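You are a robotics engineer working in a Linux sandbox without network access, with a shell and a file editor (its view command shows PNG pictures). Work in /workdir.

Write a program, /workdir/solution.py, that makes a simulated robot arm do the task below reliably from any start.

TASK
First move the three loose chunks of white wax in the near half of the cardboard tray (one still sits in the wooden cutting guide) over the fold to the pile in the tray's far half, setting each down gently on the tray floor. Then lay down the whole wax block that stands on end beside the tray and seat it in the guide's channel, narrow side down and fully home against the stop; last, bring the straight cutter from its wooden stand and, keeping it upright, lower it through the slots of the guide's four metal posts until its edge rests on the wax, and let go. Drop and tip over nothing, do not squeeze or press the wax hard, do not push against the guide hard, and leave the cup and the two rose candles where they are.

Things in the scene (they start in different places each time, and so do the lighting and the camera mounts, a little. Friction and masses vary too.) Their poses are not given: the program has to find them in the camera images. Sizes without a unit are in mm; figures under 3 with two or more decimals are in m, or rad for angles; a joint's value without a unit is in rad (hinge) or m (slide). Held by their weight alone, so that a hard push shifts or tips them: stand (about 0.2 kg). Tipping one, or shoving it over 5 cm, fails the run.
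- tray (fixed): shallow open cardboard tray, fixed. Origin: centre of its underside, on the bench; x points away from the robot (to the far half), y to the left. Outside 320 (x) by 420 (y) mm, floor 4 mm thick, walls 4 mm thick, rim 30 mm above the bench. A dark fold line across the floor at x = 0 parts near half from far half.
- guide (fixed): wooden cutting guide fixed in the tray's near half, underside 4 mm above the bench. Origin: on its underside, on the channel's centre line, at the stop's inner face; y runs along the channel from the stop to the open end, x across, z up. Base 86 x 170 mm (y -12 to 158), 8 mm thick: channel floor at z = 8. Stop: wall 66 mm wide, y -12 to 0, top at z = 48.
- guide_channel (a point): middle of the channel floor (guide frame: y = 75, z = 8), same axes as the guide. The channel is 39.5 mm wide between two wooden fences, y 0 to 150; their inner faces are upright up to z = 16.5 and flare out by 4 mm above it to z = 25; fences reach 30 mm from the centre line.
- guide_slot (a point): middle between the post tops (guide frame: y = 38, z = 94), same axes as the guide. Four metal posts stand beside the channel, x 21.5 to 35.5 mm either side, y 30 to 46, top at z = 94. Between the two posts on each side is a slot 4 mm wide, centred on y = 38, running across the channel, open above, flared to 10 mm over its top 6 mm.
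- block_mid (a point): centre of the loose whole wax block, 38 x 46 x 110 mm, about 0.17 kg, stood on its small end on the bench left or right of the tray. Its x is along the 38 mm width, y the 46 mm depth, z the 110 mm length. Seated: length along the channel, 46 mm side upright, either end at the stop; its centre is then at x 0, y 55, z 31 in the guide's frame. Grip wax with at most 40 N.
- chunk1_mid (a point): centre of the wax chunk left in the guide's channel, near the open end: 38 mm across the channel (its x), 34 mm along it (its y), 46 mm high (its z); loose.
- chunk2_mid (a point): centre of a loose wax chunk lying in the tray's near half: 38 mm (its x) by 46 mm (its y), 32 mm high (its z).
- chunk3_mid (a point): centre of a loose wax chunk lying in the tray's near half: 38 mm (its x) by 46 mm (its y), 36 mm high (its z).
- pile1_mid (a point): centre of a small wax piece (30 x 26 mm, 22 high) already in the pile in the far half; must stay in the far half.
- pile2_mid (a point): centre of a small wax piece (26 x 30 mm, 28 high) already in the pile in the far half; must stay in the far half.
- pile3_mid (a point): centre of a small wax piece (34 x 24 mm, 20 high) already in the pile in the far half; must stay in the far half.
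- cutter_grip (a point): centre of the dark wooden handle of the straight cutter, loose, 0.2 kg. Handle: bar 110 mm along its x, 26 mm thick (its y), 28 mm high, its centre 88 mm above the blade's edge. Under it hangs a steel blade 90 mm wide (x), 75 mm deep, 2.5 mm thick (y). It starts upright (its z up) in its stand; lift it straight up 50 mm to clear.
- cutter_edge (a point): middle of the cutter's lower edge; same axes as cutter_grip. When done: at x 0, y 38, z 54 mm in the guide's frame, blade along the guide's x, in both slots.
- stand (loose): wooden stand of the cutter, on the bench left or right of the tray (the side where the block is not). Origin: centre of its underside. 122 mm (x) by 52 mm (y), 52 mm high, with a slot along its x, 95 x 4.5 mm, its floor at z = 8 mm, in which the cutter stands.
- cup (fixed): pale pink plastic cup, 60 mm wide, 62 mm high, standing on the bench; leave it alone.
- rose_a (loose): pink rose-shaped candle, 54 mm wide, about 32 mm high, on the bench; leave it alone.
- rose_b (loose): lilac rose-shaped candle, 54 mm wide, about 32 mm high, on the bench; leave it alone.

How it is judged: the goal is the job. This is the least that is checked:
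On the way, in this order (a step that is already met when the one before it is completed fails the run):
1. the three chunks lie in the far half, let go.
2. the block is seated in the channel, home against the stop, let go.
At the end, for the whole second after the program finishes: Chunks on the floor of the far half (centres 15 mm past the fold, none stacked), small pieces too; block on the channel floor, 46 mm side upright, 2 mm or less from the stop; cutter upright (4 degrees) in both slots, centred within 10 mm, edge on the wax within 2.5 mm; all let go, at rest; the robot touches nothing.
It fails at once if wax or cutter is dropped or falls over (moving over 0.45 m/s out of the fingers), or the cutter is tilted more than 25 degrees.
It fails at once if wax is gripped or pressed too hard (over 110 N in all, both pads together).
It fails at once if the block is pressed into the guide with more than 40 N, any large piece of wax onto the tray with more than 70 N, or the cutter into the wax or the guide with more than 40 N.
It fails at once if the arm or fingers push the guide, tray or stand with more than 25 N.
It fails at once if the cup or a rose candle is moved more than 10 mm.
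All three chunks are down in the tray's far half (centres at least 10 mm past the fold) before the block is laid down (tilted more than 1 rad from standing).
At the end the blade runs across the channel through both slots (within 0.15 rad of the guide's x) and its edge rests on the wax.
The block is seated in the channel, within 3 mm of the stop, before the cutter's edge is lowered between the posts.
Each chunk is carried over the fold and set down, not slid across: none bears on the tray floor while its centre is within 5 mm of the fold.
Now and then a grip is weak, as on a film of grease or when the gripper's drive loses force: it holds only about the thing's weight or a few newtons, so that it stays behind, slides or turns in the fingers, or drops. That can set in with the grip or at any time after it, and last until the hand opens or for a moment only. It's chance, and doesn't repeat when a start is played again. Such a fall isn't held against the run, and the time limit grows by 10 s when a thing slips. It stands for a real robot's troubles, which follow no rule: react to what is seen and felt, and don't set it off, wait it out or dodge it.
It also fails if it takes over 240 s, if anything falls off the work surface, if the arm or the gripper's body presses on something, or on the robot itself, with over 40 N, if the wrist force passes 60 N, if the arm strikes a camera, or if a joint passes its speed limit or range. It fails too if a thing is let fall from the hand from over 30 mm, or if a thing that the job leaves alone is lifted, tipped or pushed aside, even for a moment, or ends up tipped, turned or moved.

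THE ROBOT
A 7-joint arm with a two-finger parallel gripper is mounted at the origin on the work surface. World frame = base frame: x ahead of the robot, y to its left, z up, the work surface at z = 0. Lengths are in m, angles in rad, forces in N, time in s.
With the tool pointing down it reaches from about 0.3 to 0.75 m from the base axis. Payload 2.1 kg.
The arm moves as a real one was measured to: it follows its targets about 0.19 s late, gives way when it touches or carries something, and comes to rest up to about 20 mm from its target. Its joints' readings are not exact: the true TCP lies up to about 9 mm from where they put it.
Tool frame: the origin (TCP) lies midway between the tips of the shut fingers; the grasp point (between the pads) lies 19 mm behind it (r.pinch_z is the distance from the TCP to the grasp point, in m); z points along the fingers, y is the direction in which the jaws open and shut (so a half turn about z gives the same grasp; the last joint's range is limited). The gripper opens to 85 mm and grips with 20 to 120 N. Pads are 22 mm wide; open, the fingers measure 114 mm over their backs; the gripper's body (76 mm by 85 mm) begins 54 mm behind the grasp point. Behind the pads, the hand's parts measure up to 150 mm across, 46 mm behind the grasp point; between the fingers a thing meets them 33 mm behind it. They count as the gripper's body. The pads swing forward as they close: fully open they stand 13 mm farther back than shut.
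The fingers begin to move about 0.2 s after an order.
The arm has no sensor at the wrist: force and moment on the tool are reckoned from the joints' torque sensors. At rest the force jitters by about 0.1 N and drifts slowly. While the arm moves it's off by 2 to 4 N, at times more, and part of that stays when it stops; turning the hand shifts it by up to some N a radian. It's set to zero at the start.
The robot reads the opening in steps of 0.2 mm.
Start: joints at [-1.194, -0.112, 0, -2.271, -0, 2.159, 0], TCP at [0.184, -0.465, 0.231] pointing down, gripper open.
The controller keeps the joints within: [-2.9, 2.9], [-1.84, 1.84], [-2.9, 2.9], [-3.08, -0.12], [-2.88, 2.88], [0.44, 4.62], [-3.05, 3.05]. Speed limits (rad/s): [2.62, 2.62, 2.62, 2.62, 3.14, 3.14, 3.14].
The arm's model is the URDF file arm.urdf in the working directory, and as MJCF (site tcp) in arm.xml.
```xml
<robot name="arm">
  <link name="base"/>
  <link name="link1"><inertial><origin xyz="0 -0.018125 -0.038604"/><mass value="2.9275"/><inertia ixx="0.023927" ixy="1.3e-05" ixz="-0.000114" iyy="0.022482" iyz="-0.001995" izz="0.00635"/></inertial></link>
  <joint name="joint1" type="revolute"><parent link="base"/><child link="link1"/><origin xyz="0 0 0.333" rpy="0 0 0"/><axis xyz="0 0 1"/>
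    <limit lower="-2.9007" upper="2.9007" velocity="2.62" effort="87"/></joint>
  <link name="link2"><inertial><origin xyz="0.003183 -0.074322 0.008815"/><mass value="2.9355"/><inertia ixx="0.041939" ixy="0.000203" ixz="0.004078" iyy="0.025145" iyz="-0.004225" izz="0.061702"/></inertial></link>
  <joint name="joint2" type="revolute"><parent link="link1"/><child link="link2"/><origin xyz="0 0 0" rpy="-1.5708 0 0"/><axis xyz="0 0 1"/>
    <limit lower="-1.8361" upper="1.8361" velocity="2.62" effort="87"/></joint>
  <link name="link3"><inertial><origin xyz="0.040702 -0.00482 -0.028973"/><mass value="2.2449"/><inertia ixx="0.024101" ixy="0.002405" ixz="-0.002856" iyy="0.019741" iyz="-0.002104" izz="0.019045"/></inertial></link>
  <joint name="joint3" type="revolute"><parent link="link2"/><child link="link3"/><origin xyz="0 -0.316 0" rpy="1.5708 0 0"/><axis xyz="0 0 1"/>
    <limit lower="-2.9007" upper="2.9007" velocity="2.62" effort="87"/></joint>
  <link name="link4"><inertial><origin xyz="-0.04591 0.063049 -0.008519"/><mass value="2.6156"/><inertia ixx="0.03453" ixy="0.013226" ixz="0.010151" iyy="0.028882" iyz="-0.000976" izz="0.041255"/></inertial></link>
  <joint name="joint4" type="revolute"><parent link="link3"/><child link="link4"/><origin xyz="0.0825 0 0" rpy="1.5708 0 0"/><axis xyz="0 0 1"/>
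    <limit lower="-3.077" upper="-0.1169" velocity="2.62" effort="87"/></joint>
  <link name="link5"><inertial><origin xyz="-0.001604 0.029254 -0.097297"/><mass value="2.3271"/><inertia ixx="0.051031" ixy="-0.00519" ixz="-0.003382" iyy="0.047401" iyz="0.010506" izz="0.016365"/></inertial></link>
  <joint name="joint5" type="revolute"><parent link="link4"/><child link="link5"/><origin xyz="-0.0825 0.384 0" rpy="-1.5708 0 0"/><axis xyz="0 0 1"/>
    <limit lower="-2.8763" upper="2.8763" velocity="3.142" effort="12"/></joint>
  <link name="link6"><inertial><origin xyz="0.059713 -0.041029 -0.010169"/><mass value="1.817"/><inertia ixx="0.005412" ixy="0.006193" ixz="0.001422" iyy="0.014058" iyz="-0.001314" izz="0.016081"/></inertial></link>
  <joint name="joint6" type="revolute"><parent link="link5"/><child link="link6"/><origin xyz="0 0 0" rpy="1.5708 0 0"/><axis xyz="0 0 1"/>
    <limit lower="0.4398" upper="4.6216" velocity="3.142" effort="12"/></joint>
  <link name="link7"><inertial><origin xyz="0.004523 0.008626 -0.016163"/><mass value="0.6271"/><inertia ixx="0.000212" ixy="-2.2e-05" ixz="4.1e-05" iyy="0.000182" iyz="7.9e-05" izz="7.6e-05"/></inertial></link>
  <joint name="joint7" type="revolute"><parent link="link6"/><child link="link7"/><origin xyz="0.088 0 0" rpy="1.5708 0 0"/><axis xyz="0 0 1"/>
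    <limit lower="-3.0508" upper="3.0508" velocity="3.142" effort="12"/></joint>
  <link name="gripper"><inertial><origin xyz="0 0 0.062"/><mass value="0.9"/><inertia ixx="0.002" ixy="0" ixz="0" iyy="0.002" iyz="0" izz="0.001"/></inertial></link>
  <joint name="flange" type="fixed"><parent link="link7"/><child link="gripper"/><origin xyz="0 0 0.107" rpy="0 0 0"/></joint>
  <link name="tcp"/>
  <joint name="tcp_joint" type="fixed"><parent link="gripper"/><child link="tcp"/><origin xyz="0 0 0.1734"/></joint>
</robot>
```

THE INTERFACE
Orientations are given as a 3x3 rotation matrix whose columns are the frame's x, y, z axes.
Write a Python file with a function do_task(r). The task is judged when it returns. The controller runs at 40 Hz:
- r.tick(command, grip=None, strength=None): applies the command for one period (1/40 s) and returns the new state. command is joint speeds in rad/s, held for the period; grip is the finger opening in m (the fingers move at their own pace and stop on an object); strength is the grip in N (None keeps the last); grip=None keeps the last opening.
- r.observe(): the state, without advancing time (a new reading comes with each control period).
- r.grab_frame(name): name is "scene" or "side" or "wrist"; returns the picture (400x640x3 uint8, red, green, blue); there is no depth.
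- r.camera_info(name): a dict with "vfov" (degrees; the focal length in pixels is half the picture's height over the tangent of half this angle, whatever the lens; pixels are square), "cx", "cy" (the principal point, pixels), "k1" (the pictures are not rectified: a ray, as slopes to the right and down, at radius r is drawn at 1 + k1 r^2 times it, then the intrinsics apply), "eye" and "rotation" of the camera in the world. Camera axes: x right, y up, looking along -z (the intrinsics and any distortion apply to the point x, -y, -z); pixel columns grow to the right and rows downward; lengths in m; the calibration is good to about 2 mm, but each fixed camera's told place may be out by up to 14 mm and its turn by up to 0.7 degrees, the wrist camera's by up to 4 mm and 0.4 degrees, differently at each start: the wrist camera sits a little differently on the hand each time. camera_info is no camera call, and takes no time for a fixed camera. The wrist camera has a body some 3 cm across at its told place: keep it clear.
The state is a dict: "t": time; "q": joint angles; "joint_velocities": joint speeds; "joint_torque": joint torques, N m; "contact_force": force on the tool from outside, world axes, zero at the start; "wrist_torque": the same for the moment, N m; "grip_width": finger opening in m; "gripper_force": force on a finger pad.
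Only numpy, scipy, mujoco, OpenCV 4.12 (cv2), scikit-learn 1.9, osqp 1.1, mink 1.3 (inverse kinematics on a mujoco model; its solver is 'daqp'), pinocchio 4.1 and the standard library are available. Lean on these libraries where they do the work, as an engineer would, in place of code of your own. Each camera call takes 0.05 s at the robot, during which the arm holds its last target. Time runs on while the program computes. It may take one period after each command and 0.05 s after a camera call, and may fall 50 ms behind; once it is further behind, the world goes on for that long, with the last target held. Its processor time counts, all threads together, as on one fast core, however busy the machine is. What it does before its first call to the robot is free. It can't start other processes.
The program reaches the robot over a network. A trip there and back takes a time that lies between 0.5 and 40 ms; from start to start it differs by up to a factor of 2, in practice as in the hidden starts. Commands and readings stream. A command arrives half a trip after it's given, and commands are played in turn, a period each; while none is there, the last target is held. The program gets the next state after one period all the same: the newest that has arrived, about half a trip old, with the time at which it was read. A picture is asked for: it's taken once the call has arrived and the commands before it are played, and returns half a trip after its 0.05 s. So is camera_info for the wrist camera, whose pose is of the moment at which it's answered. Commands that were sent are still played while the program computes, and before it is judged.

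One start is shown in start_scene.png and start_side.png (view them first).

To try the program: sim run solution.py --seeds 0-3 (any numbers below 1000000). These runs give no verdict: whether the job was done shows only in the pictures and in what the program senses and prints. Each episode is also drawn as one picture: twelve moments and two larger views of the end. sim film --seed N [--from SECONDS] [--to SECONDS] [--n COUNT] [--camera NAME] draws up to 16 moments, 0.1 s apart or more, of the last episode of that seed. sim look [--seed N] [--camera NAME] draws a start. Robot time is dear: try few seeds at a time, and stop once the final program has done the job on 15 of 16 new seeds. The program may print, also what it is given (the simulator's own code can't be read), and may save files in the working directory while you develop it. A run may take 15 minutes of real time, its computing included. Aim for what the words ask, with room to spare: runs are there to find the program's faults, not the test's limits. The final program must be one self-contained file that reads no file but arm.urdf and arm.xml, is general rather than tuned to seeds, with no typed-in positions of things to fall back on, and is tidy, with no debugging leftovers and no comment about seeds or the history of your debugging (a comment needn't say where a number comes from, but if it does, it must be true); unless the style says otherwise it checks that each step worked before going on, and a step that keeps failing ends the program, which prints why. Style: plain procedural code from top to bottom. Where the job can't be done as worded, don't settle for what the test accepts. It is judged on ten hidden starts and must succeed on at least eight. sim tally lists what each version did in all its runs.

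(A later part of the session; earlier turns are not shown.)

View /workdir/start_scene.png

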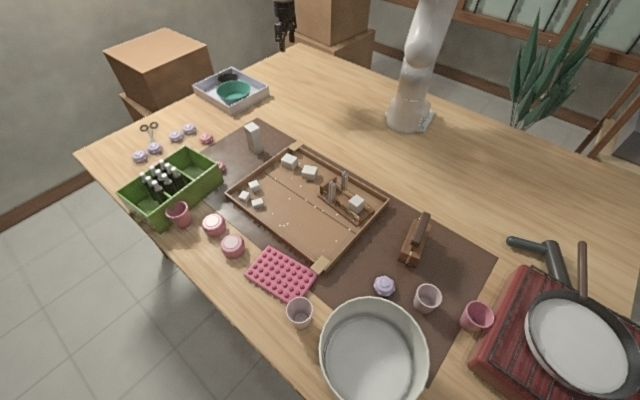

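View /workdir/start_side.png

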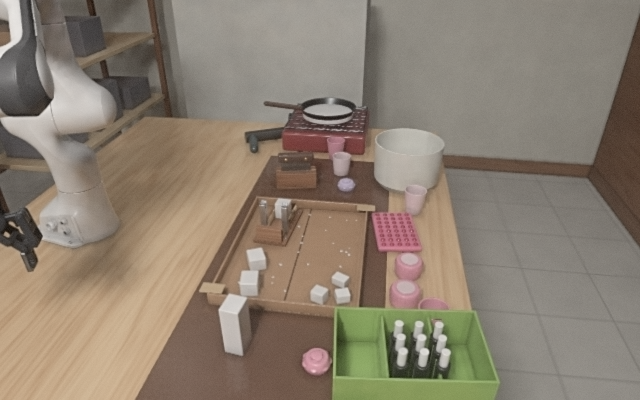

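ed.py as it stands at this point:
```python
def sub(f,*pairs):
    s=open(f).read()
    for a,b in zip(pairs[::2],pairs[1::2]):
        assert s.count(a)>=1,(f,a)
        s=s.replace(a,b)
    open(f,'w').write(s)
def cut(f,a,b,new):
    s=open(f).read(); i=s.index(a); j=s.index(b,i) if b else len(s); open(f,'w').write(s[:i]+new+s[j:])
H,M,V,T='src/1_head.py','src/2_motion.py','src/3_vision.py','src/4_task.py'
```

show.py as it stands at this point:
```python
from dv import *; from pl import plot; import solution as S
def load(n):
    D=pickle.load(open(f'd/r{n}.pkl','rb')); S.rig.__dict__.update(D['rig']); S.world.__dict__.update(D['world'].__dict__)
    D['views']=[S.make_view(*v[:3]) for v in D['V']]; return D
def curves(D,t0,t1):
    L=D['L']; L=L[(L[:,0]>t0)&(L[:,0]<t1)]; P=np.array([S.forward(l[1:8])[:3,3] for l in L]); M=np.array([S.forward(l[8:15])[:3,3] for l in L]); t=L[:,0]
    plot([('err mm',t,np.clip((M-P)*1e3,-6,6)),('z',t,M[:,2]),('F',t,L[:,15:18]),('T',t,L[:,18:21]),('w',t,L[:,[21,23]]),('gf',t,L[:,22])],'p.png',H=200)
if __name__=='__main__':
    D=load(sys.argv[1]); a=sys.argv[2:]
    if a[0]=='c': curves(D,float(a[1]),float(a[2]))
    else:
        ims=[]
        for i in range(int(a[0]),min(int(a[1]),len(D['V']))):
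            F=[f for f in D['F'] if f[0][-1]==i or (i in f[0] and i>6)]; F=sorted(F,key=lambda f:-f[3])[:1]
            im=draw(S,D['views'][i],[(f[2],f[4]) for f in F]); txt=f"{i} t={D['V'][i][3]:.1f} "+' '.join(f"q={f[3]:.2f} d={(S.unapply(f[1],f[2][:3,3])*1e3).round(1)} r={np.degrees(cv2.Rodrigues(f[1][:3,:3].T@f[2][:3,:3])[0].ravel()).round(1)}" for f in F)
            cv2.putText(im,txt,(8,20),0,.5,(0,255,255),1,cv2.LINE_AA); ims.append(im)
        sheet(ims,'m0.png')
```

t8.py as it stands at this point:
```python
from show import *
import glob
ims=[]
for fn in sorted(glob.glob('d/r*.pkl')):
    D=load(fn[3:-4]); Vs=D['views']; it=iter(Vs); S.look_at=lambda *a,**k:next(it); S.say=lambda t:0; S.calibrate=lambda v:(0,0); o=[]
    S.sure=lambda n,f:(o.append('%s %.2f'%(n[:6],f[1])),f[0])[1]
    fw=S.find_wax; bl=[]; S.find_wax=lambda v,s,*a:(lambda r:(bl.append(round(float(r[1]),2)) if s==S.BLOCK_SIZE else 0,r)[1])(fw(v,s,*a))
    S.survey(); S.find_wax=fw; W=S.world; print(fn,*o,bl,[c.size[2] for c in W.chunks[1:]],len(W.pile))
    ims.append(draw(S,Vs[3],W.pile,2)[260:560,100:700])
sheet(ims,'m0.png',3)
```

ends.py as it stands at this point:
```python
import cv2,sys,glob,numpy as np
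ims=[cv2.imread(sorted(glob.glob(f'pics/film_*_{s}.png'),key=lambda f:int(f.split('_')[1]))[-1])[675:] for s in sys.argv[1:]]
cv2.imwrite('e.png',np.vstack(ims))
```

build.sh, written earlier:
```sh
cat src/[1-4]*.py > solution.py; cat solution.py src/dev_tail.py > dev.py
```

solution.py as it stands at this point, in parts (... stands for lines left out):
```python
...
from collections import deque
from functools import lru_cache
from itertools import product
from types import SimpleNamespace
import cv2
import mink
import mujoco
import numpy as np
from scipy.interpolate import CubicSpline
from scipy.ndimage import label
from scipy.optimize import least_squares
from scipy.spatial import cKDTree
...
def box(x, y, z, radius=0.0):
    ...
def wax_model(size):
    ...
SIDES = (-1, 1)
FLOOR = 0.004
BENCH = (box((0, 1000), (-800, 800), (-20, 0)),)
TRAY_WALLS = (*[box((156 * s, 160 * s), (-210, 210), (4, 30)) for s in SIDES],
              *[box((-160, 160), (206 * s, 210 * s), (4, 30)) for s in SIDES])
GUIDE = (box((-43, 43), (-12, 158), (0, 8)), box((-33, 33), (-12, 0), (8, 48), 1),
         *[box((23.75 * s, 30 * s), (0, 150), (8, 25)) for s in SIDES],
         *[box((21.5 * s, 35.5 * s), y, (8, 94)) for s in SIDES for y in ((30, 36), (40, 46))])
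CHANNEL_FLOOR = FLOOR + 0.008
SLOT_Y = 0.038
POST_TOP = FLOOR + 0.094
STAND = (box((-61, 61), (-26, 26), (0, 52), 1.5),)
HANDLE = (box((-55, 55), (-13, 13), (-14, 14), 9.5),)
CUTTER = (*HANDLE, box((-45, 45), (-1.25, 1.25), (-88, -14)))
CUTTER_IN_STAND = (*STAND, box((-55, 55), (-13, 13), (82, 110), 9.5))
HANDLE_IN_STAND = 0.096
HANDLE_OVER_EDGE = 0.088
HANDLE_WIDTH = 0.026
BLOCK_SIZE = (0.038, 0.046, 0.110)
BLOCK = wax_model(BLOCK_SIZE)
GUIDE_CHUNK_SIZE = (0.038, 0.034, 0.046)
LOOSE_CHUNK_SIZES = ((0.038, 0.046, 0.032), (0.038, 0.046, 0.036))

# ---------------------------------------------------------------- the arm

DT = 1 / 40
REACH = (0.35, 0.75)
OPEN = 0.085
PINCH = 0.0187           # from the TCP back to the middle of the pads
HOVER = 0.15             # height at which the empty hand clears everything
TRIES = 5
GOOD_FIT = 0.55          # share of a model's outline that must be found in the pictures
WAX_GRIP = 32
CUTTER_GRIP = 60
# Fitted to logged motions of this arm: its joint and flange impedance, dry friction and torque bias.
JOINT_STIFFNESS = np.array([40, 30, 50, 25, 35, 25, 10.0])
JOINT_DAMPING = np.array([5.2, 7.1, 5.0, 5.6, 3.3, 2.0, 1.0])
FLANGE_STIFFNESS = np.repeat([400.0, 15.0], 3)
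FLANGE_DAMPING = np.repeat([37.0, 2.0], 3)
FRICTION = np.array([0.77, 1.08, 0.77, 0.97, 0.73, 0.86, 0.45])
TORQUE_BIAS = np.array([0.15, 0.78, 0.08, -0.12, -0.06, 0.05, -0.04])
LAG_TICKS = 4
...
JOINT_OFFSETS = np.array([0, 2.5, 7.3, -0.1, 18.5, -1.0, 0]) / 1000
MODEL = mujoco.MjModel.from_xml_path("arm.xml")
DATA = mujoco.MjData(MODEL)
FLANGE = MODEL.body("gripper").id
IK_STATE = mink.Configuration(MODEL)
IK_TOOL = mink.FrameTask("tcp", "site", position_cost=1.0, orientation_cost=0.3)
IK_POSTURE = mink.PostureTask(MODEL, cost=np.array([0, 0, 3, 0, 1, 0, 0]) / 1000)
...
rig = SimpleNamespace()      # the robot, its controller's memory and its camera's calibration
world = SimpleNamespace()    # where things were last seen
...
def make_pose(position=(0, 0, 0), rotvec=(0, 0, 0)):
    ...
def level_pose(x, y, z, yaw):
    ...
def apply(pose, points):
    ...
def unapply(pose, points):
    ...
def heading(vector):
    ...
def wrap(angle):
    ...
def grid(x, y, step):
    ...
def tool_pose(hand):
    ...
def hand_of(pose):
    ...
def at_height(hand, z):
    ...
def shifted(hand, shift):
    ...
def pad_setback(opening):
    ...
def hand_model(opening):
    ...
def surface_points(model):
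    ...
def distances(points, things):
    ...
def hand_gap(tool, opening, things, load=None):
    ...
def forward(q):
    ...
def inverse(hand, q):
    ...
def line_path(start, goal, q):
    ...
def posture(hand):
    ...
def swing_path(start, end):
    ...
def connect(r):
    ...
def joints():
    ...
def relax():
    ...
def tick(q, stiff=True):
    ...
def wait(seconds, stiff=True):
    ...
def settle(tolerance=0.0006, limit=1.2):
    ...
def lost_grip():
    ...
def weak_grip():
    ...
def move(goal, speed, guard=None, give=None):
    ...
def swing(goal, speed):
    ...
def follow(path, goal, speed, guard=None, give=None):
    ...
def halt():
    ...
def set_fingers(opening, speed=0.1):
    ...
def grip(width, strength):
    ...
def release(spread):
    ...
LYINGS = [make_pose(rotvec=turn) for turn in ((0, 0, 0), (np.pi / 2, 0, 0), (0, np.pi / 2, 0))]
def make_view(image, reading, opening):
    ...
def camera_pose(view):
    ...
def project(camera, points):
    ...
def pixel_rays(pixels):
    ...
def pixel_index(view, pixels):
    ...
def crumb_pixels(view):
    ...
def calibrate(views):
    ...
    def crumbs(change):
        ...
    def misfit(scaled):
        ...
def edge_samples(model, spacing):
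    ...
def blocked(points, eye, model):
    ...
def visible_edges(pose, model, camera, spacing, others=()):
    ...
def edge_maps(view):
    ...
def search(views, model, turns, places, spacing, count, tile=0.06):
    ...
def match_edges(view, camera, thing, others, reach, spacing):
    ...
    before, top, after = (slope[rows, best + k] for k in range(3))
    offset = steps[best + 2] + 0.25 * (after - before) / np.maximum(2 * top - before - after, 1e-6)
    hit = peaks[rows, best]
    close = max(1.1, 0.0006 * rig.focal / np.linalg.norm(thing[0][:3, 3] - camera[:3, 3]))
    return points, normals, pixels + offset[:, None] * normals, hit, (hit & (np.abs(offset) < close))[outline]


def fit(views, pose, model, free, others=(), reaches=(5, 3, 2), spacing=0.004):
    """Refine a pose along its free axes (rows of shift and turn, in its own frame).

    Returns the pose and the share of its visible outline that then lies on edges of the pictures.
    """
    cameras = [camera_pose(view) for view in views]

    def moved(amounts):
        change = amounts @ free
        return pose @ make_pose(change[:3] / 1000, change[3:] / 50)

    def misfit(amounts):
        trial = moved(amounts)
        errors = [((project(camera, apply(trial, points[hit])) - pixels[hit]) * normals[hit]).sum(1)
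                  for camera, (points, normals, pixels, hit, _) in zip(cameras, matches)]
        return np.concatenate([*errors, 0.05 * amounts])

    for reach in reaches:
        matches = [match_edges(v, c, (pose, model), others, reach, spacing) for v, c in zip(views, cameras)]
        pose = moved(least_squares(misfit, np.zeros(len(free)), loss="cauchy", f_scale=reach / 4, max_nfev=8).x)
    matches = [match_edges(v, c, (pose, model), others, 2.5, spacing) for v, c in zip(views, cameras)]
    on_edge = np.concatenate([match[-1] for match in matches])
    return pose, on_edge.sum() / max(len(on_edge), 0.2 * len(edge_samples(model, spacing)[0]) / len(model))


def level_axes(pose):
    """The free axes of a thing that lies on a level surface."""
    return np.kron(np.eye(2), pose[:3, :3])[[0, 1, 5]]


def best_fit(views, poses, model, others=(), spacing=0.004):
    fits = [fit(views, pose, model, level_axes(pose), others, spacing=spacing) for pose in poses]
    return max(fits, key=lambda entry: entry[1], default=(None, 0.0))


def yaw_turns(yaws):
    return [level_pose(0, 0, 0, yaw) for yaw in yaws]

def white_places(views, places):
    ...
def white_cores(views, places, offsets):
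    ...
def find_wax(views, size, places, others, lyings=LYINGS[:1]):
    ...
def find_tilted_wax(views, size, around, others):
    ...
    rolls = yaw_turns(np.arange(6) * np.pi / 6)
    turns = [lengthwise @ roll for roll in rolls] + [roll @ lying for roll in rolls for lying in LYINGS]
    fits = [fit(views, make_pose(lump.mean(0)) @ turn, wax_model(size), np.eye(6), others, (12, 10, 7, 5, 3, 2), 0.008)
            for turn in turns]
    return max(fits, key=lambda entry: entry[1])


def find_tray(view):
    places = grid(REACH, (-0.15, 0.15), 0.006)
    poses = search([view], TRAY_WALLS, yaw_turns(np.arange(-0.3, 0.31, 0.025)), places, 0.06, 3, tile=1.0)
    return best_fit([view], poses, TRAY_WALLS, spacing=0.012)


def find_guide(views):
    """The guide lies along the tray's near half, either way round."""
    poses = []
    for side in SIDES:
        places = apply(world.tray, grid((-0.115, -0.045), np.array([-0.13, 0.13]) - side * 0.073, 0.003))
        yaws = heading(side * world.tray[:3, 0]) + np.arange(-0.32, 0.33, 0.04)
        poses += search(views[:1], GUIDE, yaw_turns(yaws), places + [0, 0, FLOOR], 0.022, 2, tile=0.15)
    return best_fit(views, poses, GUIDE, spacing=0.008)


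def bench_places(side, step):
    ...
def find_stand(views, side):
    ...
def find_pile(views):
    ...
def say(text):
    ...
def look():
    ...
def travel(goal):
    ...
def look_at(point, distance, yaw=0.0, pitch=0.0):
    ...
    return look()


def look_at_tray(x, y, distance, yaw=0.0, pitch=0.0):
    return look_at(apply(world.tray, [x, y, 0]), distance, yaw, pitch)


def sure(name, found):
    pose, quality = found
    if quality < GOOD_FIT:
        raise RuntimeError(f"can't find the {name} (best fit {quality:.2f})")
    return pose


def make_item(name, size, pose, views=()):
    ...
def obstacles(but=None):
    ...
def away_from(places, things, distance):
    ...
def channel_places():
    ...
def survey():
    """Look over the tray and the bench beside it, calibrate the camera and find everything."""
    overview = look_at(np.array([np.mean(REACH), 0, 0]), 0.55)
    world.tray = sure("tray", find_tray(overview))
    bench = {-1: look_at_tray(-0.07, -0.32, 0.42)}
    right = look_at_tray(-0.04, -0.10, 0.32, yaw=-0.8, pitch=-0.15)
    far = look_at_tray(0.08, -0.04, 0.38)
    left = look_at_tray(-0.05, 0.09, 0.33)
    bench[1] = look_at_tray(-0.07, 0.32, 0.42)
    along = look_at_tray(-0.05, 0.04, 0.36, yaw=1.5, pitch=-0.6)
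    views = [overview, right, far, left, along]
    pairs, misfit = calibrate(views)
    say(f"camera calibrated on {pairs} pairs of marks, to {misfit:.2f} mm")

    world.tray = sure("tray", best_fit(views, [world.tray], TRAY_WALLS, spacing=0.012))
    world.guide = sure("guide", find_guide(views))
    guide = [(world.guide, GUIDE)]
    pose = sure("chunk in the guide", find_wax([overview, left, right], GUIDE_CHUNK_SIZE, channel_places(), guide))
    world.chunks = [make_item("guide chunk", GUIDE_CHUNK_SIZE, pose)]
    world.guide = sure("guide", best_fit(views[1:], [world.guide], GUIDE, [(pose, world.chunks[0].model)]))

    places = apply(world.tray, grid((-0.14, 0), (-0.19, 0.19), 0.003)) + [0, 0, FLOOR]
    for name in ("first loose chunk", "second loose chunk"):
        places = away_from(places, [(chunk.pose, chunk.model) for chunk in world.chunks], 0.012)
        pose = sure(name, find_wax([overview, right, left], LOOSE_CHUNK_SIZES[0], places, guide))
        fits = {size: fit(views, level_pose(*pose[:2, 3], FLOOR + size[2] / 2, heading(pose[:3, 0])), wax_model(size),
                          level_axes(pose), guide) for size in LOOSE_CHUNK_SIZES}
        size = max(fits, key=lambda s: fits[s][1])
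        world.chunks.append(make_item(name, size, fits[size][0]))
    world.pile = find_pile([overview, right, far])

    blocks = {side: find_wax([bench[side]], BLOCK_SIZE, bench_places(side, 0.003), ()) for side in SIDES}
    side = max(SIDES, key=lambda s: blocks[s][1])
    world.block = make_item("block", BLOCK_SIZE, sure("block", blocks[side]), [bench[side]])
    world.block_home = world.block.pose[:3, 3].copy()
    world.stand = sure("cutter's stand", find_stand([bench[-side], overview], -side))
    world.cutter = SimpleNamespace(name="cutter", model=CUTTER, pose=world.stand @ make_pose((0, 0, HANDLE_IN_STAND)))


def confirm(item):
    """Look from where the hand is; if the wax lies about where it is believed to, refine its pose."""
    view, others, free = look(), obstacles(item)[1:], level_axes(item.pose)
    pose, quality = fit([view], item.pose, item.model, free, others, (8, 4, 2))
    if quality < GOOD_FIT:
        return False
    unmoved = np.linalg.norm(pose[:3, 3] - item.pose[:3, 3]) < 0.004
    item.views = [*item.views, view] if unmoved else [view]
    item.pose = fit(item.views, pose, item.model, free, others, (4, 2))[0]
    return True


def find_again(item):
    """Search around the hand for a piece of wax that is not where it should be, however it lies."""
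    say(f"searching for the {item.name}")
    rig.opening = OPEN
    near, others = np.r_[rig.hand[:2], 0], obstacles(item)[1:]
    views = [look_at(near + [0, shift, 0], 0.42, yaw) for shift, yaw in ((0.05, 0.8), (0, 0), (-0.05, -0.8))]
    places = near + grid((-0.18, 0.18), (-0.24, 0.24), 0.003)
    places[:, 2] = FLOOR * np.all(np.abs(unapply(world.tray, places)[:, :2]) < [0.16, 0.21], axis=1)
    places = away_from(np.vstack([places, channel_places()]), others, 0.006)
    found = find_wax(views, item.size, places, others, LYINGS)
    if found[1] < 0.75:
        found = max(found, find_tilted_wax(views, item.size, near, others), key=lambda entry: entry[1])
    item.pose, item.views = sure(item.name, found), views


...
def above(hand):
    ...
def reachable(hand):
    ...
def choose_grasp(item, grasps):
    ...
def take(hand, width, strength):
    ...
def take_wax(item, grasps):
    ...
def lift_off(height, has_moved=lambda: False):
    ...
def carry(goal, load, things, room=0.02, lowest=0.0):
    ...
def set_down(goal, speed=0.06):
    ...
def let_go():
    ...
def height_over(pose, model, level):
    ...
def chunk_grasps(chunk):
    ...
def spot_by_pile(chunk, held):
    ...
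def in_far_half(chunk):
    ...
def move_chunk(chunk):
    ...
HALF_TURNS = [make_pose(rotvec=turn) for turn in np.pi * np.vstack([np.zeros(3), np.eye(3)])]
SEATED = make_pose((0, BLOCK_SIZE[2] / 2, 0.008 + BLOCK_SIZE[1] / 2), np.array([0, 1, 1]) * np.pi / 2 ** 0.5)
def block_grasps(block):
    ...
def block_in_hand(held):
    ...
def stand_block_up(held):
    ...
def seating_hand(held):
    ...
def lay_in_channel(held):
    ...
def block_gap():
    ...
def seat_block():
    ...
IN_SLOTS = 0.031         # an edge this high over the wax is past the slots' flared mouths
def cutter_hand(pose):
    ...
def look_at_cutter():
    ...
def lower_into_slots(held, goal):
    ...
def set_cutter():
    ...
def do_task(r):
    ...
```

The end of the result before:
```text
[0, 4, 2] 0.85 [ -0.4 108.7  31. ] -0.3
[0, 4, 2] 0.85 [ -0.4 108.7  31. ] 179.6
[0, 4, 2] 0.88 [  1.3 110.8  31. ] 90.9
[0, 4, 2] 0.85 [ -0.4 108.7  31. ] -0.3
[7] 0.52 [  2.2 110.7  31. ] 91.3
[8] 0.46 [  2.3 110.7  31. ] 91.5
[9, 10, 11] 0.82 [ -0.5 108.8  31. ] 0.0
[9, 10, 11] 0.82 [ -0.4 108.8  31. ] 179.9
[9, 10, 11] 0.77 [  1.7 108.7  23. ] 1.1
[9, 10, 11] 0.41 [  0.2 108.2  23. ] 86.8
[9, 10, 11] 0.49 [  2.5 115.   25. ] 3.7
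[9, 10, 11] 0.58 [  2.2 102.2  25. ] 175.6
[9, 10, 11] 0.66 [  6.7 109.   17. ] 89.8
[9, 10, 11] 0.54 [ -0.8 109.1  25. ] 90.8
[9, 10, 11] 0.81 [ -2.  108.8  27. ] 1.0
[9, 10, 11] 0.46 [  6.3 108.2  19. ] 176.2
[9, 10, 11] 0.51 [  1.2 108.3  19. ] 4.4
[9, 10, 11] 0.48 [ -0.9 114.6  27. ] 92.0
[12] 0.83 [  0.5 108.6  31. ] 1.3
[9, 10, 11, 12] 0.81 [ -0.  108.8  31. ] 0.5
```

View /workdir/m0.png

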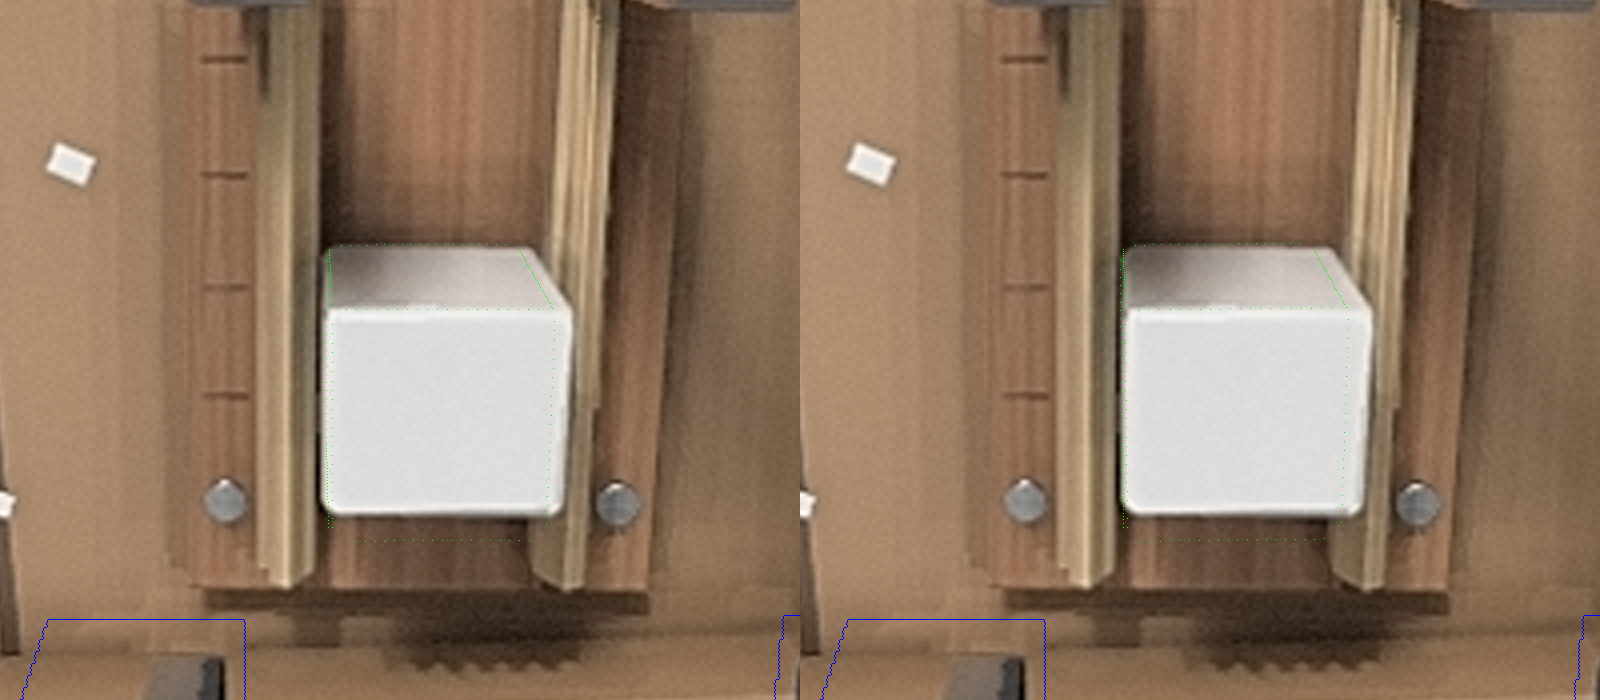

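```bash
cd /workdir; python - <<'E'
from ed import *
cut(V,"    matches = [match_edges(v, c, (pose, model), others, 2.5","def level_axes",'''    return pose, agreement(views, (pose, model), others, 2.5, spacing)


''')
sub(V,"def fit(views",'''def agreement(views, thing, others, reach, spacing):
    """The share of the thing's visible outline that lies on the strongest edge within reach in the pictures."""
    on_edge = np.concatenate([match_edges(v, camera_pose(v), thing, others, reach, spacing)[-1] for v in views])
    return on_edge.sum() / max(len(on_edge), 0.2 * len(edge_samples(thing[1], spacing)[0]) / len(thing[1]))


def fit(views''',
"""    Returns the pose and the share of its visible outline that then lies on edges of the pictures.
""","""    Returns the pose and its agreement with the pictures.
""",
"""def best_fit(views, poses, model, others=(), spacing=0.004):
""",'''def best_fit(views, poses, model, others=(), spacing=0.004):
    """Fit from each pose; the rivals are judged with a long reach, so that faint edges count for little."""
''',
"return max(fits, key=lambda entry: entry[1], default=(None, 0.0))","return max(fits, key=lambda f: agreement(views, (f[0], model), others, 9, spacing), default=(None, 0.0))")
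sub(T,"size = max(fits, key=lambda s: fits[s][1])","size = max(fits, key=lambda s: agreement(views, (fits[s][0], wax_model(s)), guide, 9, 0.004))")
E
sh build.sh; cat > t9.py <<'E'
from show import *
import glob
for fn in sorted(glob.glob('d/r*.pkl')):
    D=load(fn[3:-4]); V=D['views']; W=S.world; g=[(W.guide,S.GUIDE)]; vs=[V[0],V[4],V[2]]
    P,q=S.find_wax(vs,S.GUIDE_CHUNK_SIZE,S.channel_places(),g,S.LYINGS); L=np.linalg.inv(W.guide)@P; m=S.wax_model(S.GUIDE_CHUNK_SIZE)
    riv=[S.fit(vs,S.make_pose(d)@P@S.level_pose(0,0,0,np.pi/2),m,S.level_axes(P),g) for d in S.grid((-.002,.002),(-.002,.002),.004)]
    print(fn,round(q,2),abs(L[0,0]).round(2),L[2,3].round(3),'true %.2f'%S.agreement(vs,(P,m),g,9,.004),'rival %.2f'%max(S.agreement(vs,(r[0],m),g,9,.004) for r in riv))
E
OMP_NUM_THREADS=1 python t9.py & OMP_NUM_THREADS=1 python t8.py > o8.txt; wait; cat o8.txt
```

```text
d/r0.pkl 0.88 1.0 0.031 true 0.81 rival 0.63
d/r1691.pkl 0.9 1.0 0.031 true 0.81 rival 0.63
d/r204.pkl 0.89 1.0 0.031 true 0.81 rival 0.67
d/r2253.pkl 0.95 1.0 0.031 true 0.79 rival 0.68
d/r2361.pkl 0.94 0.0 0.027 true 0.87 rival 0.55
d/r36.pkl 0.85 1.0 0.031 true 0.77 rival 0.65
d/r6128.pkl 0.87 1.0 0.031 true 0.69 rival 0.55
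d/r6935.pkl 0.95 1.0 0.031 true 0.79 rival 0.67
d/r7241.pkl 0.92 1.0 0.031 true 0.80 rival 0.60
d/r7525.pkl 0.89 1.0 0.031 true 0.77 rival 0.68
d/r8174.pkl 0.98 1.0 0.031 true 0.85 rival 0.50
d/r829.pkl 0.88 1.0 0.031 true 0.81 rival 0.67
d/r8840.pkl 0.9 1.0 0.031 true 0.81 rival 0.69
d/r9928.pkl 0.9 1.0 0.031 true 0.73 rival 0.62
d/r0.pkl tray 0.84 tray 0.87 guide 0.72 chunk  0.88 guide 0.75 first  0.90 second 0.81 block 0.99 cutter 0.81 [0.99, 0.39] [0.032, 0.036] 3
d/r1691.pkl tray 0.84 tray 0.87 guide 0.71 chunk  0.90 guide 0.75 first  0.92 second 0.82 block 1.00 cutter 0.82 [1.0, 0.35] [0.032, 0.032] 3
d/r204.pkl tray 0.87 tray 0.88 guide 0.73 chunk  0.88 guide 0.74 first  0.92 second 0.72 block 1.00 cutter 0.97 [1.0, 0.34] [0.032, 0.036] 3
d/r2253.pkl tray 0.85 tray 0.88 guide 0.74 chunk  0.95 guide 0.75 first  0.87 second 0.87 block 1.00 cutter 0.87 [0.0, 1.0] [0.032, 0.032] 3
d/r2361.pkl tray 0.83 tray 0.85 guide 0.69 chunk  0.88 guide 0.73 first  0.90 second 0.84 block 0.98 cutter 0.81 [0.0, 0.98] [0.032, 0.036] 3
d/r36.pkl tray 0.68 tray 0.82 guide 0.72 chunk  0.87 guide 0.77 first  0.97 second 0.79 block 0.98 cutter 0.76 [0.98, 0.34] [0.032, 0.036] 3
d/r6128.pkl tray 0.86 tray 0.88 guide 0.74 chunk  0.87 guide 0.77 first  0.87 second 0.83 block 0.95 cutter 0.91 [0.95, 0.34] [0.032, 0.036] 3
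d/r6935.pkl tray 0.86 tray 0.86 guide 0.74 chunk  0.95 guide 0.75 first  0.88 second 0.88 block 1.00 cutter 0.86 [0.0, 1.0] [0.032, 0.032] 3
d/r7241.pkl tray 0.82 tray 0.84 guide 0.75 chunk  0.92 guide 0.77 first  0.85 second 0.93 block 1.00 cutter 0.81 [0.47, 1.0] [0.032, 0.032] 3
d/r7525.pkl tray 0.86 tray 0.86 guide 0.67 chunk  0.89 guide 0.74 first  0.84 second 0.76 block 0.91 cutter 0.84 [0.0, 0.91] [0.032, 0.036] 3
d/r8174.pkl tray 0.83 tray 0.85 guide 0.72 chunk  0.98 guide 0.75 first  0.97 second 0.91 block 0.99 cutter 0.92 [0.99, 0.36] [0.036, 0.032] 3
d/r829.pkl tray 0.87 tray 0.86 guide 0.70 chunk  0.88 guide 0.76 first  0.79 second 0.84 block 0.97 cutter 0.76 [0.97, 0.4] [0.032, 0.036] 3
d/r8840.pkl tray 0.91 tray 0.89 guide 0.67 chunk  0.90 guide 0.73 first  0.73 second 0.77 block 0.98 cutter 0.87 [0.98, 0.27] [0.032, 0.036] 3
d/r9928.pkl tray 0.85 tray 0.85 guide 0.74 chunk  0.90 guide 0.76 first  0.85 second 0.77 block 0.95 cutter 0.87 [0.95, 0.39] [0.032, 0.032] 3
```

```bash
cd /workdir; python - <<'E'
from ed import *
sub(H,"LOOSE_CHUNK_SIZES = ((0.038, 0.046, 0.032), (0.038, 0.046, 0.036))","LOOSE_CHUNK_SIZE = (0.038, 0.046, 0.034)      # serves for both: they are 32 and 36 mm high")
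cut(T,"        pose = sure(name, find_wax([overview, right, left]","    world.pile =",'''        pose = sure(name, find_wax([overview, right, left], LOOSE_CHUNK_SIZE, places, guide))
        world.chunks.append(make_item(name, LOOSE_CHUNK_SIZE, pose))
''')
E
sh build.sh; OMP_NUM_THREADS=1 python t8.py | cut -d' ' -f1,13-18 | tr '\n' ';'; echo; sim run solution.py --seeds 200-203; python ends.py 200 201 202 203
```

View /workdir/e.png

```text
d/r0.pkl first  0.83 second 0.83 block;d/r1691.pkl first  0.85 second 0.83 block;d/r204.pkl first  0.79 second 0.82 block;d/r2253.pkl first  0.92 second 0.73 block;d/r2361.pkl first  0.85 second 0.75 block;d/r36.pkl first  0.83 second 0.81 block;d/r6128.pkl first  0.74 second 0.84 block;d/r6935.pkl first  0.93 second 0.74 block;d/r7241.pkl first  0.79 second 0.92 block;d/r7525.pkl first  0.75 second 0.79 block;d/r8174.pkl first  0.98 second 0.78 block;d/r829.pkl first  0.94 second 0.64 block;d/r8840.pkl first  0.91 second 0.56 block;d/r9928.pkl first  0.79 second 0.76 block;
seed 200: ran (98.76 s, 2.41 s of it while the program computed)
  peaks (forces smoothed over 0.04 s; joint_speed as a share of its limit): {'wrist_N': 5.96, 'joint_speed': 0.51}
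  printed:
      14.1 s  camera calibrated on 89 pairs of marks, to 0.09 mm
      30.0 s  the guide chunk lies in the far half
      43.6 s  the first loose chunk lies in the far half
      57.3 s  the second loose chunk lies in the far half
      76.5 s  the block is seated, 0.6 mm from the stop
      97.1 s  the cutter rests on the wax, 1.0 mm off centre
      97.1 s  done
seed 201: ran (4.74 s, 0.46 s of it while the program computed)
  peaks (forces smoothed over 0.04 s; joint_speed as a share of its limit): {'wrist_N': 2.01, 'joint_speed': 0.33}
  printed:
       2.6 s  giving up: can't find the tray (best fit 0.52)
seed 202: ran (102.02 s, 2.52 s of it while the program computed)
  peaks (forces smoothed over 0.04 s; joint_speed as a share of its limit): {'wrist_N': 6.21, 'joint_speed': 0.5}
  printed:
      14.2 s  camera calibrated on 95 pairs of marks, to 0.09 mm
      32.6 s  the guide chunk lies in the far half
      46.0 s  the first loose chunk lies in the far half
      59.7 s  the second loose chunk lies in the far half
      79.3 s  the block is seated, 0.5 mm from the stop
     100.4 s  the cutter rests on the wax, 2.6 mm off centre
     100.4 s  done
seed 203: ran (98.98 s, 2.64 s of it while the program computed)
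  peaks (forces smoothed over 0.04 s; joint_speed as a share of its limit): {'wrist_N': 5.81, 'joint_speed': 0.51}
  printed:
      14.0 s  camera calibrated on 90 pairs of marks, to 0.08 mm
      30.2 s  the guide chunk lies in the far half
      43.8 s  the first loose chunk lies in the far half
      56.9 s  the second loose chunk lies in the far half
      76.0 s  the block is seated, 0.4 mm from the stop
      97.3 s  the cutter rests on the wax, 1.8 mm off centre
      97.3 s  done
seed 200 drawn, picture: /workdir/pics/film_27_200.png
seed 201 drawn, picture: /workdir/pics/film_27_201.png
seed 202 drawn, picture: /workdir/pics/film_27_202.png
seed 203 drawn, picture: /workdir/pics/film_27_203.png
4 run
```

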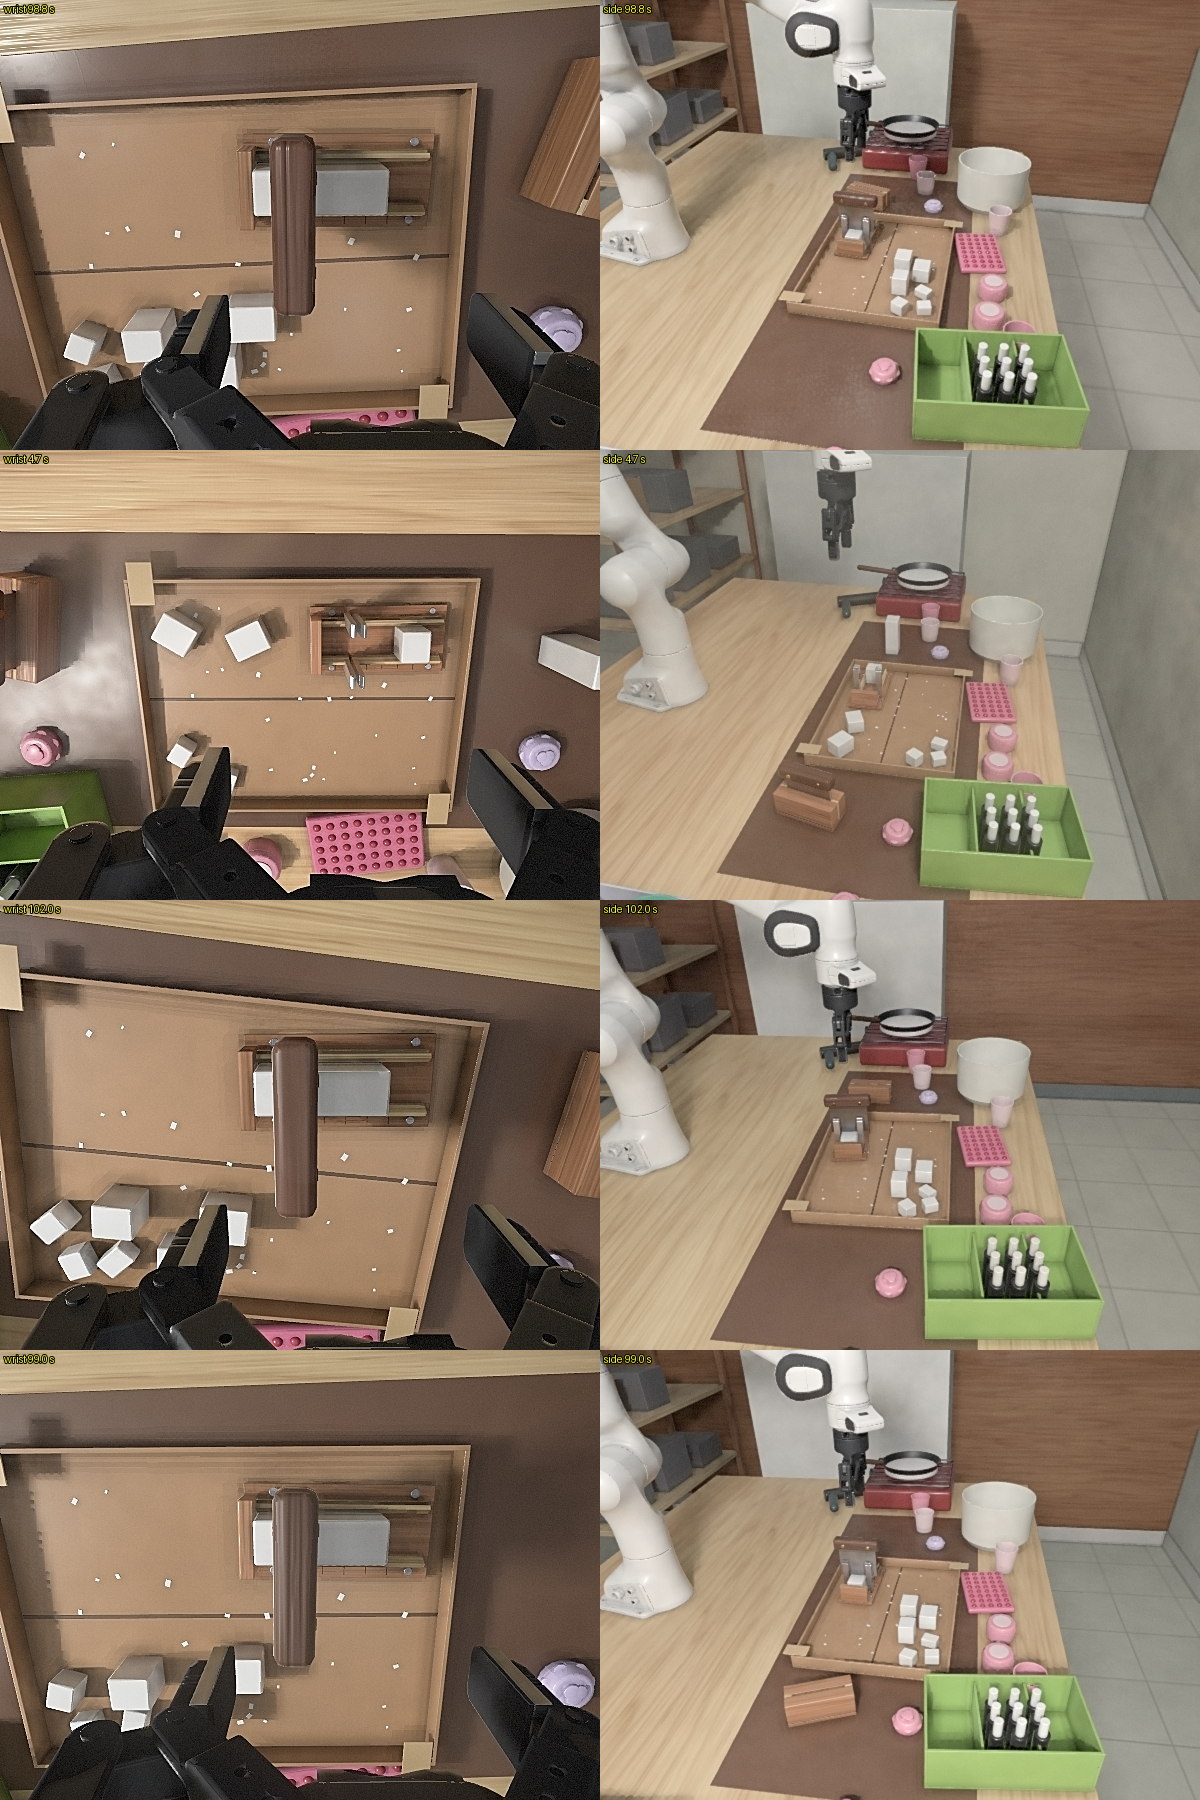

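```bash
cd /workdir; python - <<'E'
from ed import *
sub(H,"LOOSE_CHUNK_SIZE = (0.038, 0.046, 0.034)      # serves for both: they are 32 and 36 mm high","LOOSE_CHUNK_SIZES = ((0.038, 0.046, 0.032), (0.038, 0.046, 0.036))",
"GOOD_FIT = 0.55          # share of a model's outline that must be found in the pictures\n","GOOD_FIT = 0.55          # share of a model's outline that must be found in the pictures\nROUGH_FIT = 0.35         # the same for a first sighting, which a closer look has yet to confirm\n")
cut(T,"        pose = sure(name, find_wax([overview, right, left]","    world.pile =",'''        found = {size: find_wax([overview, right, left], size, places, guide) for size in LOOSE_CHUNK_SIZES}
        size = max(found, key=lambda s: found[s][1])
        world.chunks.append(make_item(name, size, sure(name, found[size])))
''')
sub(T,"def sure(name, found):","def sure(name, found, least=ROUGH_FIT):","    if quality < GOOD_FIT:\n        raise","    if quality < least:\n        raise",
'sure("tray", find_tray(overview))','sure("tray", find_tray([overview]))','sure("tray", best_fit(views, [world.tray], TRAY_WALLS, spacing=0.012))','sure("tray", find_tray(views), GOOD_FIT)',
'''    world.guide = sure("guide", best_fit(views[1:], [world.guide], GUIDE, [(pose, world.chunks[0].model)]))''','''    refined = best_fit(views[1:], [world.guide], GUIDE, [(pose, world.chunks[0].model)])
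    world.guide = sure("guide", refined, GOOD_FIT)''',
"sure(item.name, found), views","sure(item.name, found, 0.5), views")
cut(V,"def find_tray","def find_guide",'''def find_tray(views):
    places = grid(REACH, (-0.15, 0.15), 0.004)
    poses = search(views[:1], TRAY_WALLS, yaw_turns(np.arange(-0.3, 0.31, 0.02)), places, 0.06, 5, tile=1.0)
    return best_fit(views, poses, TRAY_WALLS, spacing=0.012)


''')
E
sh build.sh; cat dev.py - > sv_only.py <<'E'

_sure=sure; _Q=[]
def sure(n,f,*a): _Q.append('%s %.2f'%(n[:6],f[1])); return _sure(n,f,*a)
def move_chunk(c):
    print(*_Q); print('tray',world.tray[:2,3],'guide',unapply(world.tray,world.guide[:3,3])[:2],round(heading(world.guide[:3,0]),2),'block',world.block.pose[:2,3],round(heading(world.block.pose[:3,1])%np.pi,2),'stand',world.stand[:2,3],round(heading(world.stand[:3,0]),2),len(world.pile))
    for c in world.chunks: choose_grasp(c,chunk_grasps(c))
    t,w=choose_grasp(world.block,block_grasps(world.block)); rig.held_width=w; held=np.linalg.inv(t)@world.block.pose; world.chunks=[]; h=seating_hand(held); rig.held_width=None
    print('grasp',hand_of(t)[3:],'seat gap',hand_gap(tool_pose(h),w,obstacles(world.block)),'to cutter',hand_gap(tool_pose(shifted(h,.008*world.guide[:3,1])),w,[(world.cutter.pose,CUTTER)]))
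    raise RuntimeError('survey only')
E
sim run sv_only.py --seeds 201,300-308 | grep -v -e peaks -e printed -e drawn -e 'survey only'
```

```text
seed 201: ran (20.34 s, 5.14 s of it while the program computed)
      14.8 s  camera calibrated on 89 pairs of marks, to 0.08 mm
    tray 0.58 tray 0.78 guide 0.74 chunk  0.89 guide 0.81 first  0.80 second 0.79 block 1.00 cutter 0.87
    tray [0.5834 0.0016] guide [-0.0819  0.023 ] 0.02 block [0.5116 0.3344] 1.6 stand [ 0.4827 -0.3359] -0.2 3
    grasp [1.5998 0.7854] seat gap 0.00441314216113264 to cutter 0.40689973074701685
    log 2639
seed 300: ran (20.65 s, 5.35 s of it while the program computed)
      15.0 s  camera calibrated on 97 pairs of marks, to 0.08 mm
    tray 0.68 tray 0.80 guide 0.69 chunk  0.87 guide 0.71 first  0.98 second 0.89 block 0.98 cutter 0.89
    tray [0.5785 0.0028] guide [-0.0809  0.0308] 0.04 block [ 0.5123 -0.3177] 1.54 stand [0.4967 0.3258] -0.07 3
    grasp [1.5353 0.7854] seat gap 0.004413142161132654 to cutter 0.04569264029601928
    log 5318
seed 301: ran (20.83 s, 5.37 s of it while the program computed)
      15.2 s  camera calibrated on 90 pairs of marks, to 0.07 mm
    tray 0.69 tray 0.80 guide 0.68 chunk  0.84 guide 0.73 first  0.85 second 0.84 block 0.99 cutter 0.92
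    tray [ 0.5751 -0.0151] guide [-0.0795  0.0286] -0.11 block [ 0.5156 -0.3233] 1.58 stand [0.4769 0.3267] -0.25 3
    grasp [1.5845 0.7854] seat gap 0.004413142161132613 to cutter 0.05999033547902864
    log 9197
seed 302: ran (19.4 s, 4.01 s of it while the program computed)
      15.2 s  camera calibrated on 71 pairs of marks, to 0.08 mm
      15.2 s  giving up: can't find the guide (best fit 0.30)
    log 3688
seed 303: ran (20.79 s, 5.45 s of it while the program computed)
      15.1 s  camera calibrated on 86 pairs of marks, to 0.08 mm
    tray 0.79 tray 0.82 guide 0.71 chunk  0.88 guide 0.75 first  0.93 second 0.84 block 1.00 cutter 0.82
    tray [ 0.5718 -0.0046] guide [-0.0804  0.0128] 0.08 block [0.4835 0.3205] 1.39 stand [ 0.5125 -0.3245] 0.03 3
    grasp [1.3896 0.7854] seat gap 0.004413142161132647 to cutter 0.389959253224477
    log 7603
seed 304: ran (20.06 s, 4.81 s of it while the program computed)
      14.9 s  camera calibrated on 94 pairs of marks, to 0.08 mm
    tray 0.79 tray 0.86 guide 0.71 chunk  0.86 guide 0.76 first  0.99 second 0.84 block 0.98 cutter 0.75
    tray [0.5771 0.0195] guide [-0.0876  0.03  ] -0.15 block [0.4896 0.3155] 1.22 stand [ 0.4897 -0.3357] -0.1 3
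    grasp [1.2212 0.7854] seat gap 0.004413142161132689 to cutter 0.43705322311552647
    log 1755
seed 305: ran (20.15 s, 4.86 s of it while the program computed)
      14.8 s  camera calibrated on 90 pairs of marks, to 0.08 mm
    tray 0.61 tray 0.75 guide 0.73 chunk  0.88 guide 0.75 first  0.86 second 0.72 block 0.94 cutter 0.96
    tray [0.5793 0.0093] guide [-0.0891  0.0256] 0.01 block [ 0.4869 -0.336 ] 1.42 stand [0.4801 0.3302] -0.28 3
    grasp [1.4206 0.7854] seat gap 0.004413142161132599 to cutter 0.04266115990186528
    log 2029
seed 306: ran (20.59 s, 5.28 s of it while the program computed)
      14.8 s  camera calibrated on 83 pairs of marks, to 0.07 mm
    tray 0.88 tray 0.87 guide 0.72 chunk  0.83 guide 0.76 first  1.00 second 0.81 block 0.93 cutter 0.90
    tray [ 0.5701 -0.0103] guide [-0.0785  0.0315] -0.12 block [0.4765 0.3267] 1.89 stand [ 0.4926 -0.3343] -0.27 3
    grasp [1.8916 0.7854] seat gap 0.004413142161132647 to cutter 0.39896376371060316
    log 75
seed 307: ran (19.95 s, 4.71 s of it while the program computed)
      14.7 s  camera calibrated on 103 pairs of marks, to 0.09 mm
    tray 0.67 tray 0.83 guide 0.69 chunk  0.89 guide 0.74 first  0.84 second 0.73 block 0.95 cutter 0.63
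    tray [0.5785 0.0087] guide [-0.0874  0.0131] 0.14 block [0.4858 0.3162] 1.85 stand [ 0.4948 -0.3347] 0.35 2
    grasp [1.8473 0.7854] seat gap 0.00441314216113264 to cutter 0.39600784575418074
    log 441
seed 308: ran (20.19 s, 4.67 s of it while the program computed)
      15.2 s  camera calibrated on 98 pairs of marks, to 0.07 mm
    tray 0.77 tray 0.84 guide 0.75 chunk  0.99 guide 0.75 first  0.92 second 0.91 block 0.98 cutter 0.91
    tray [0.5789 0.0023] guide [-0.0871  0.012 ] 0.09 block [ 0.5125 -0.3273] 1.49 stand [0.5072 0.324 ] 0.25 3
    grasp [1.491  0.7854] seat gap 0.004413142161132675 to cutter 0.05446862080579177
    log 2742
10 run
```

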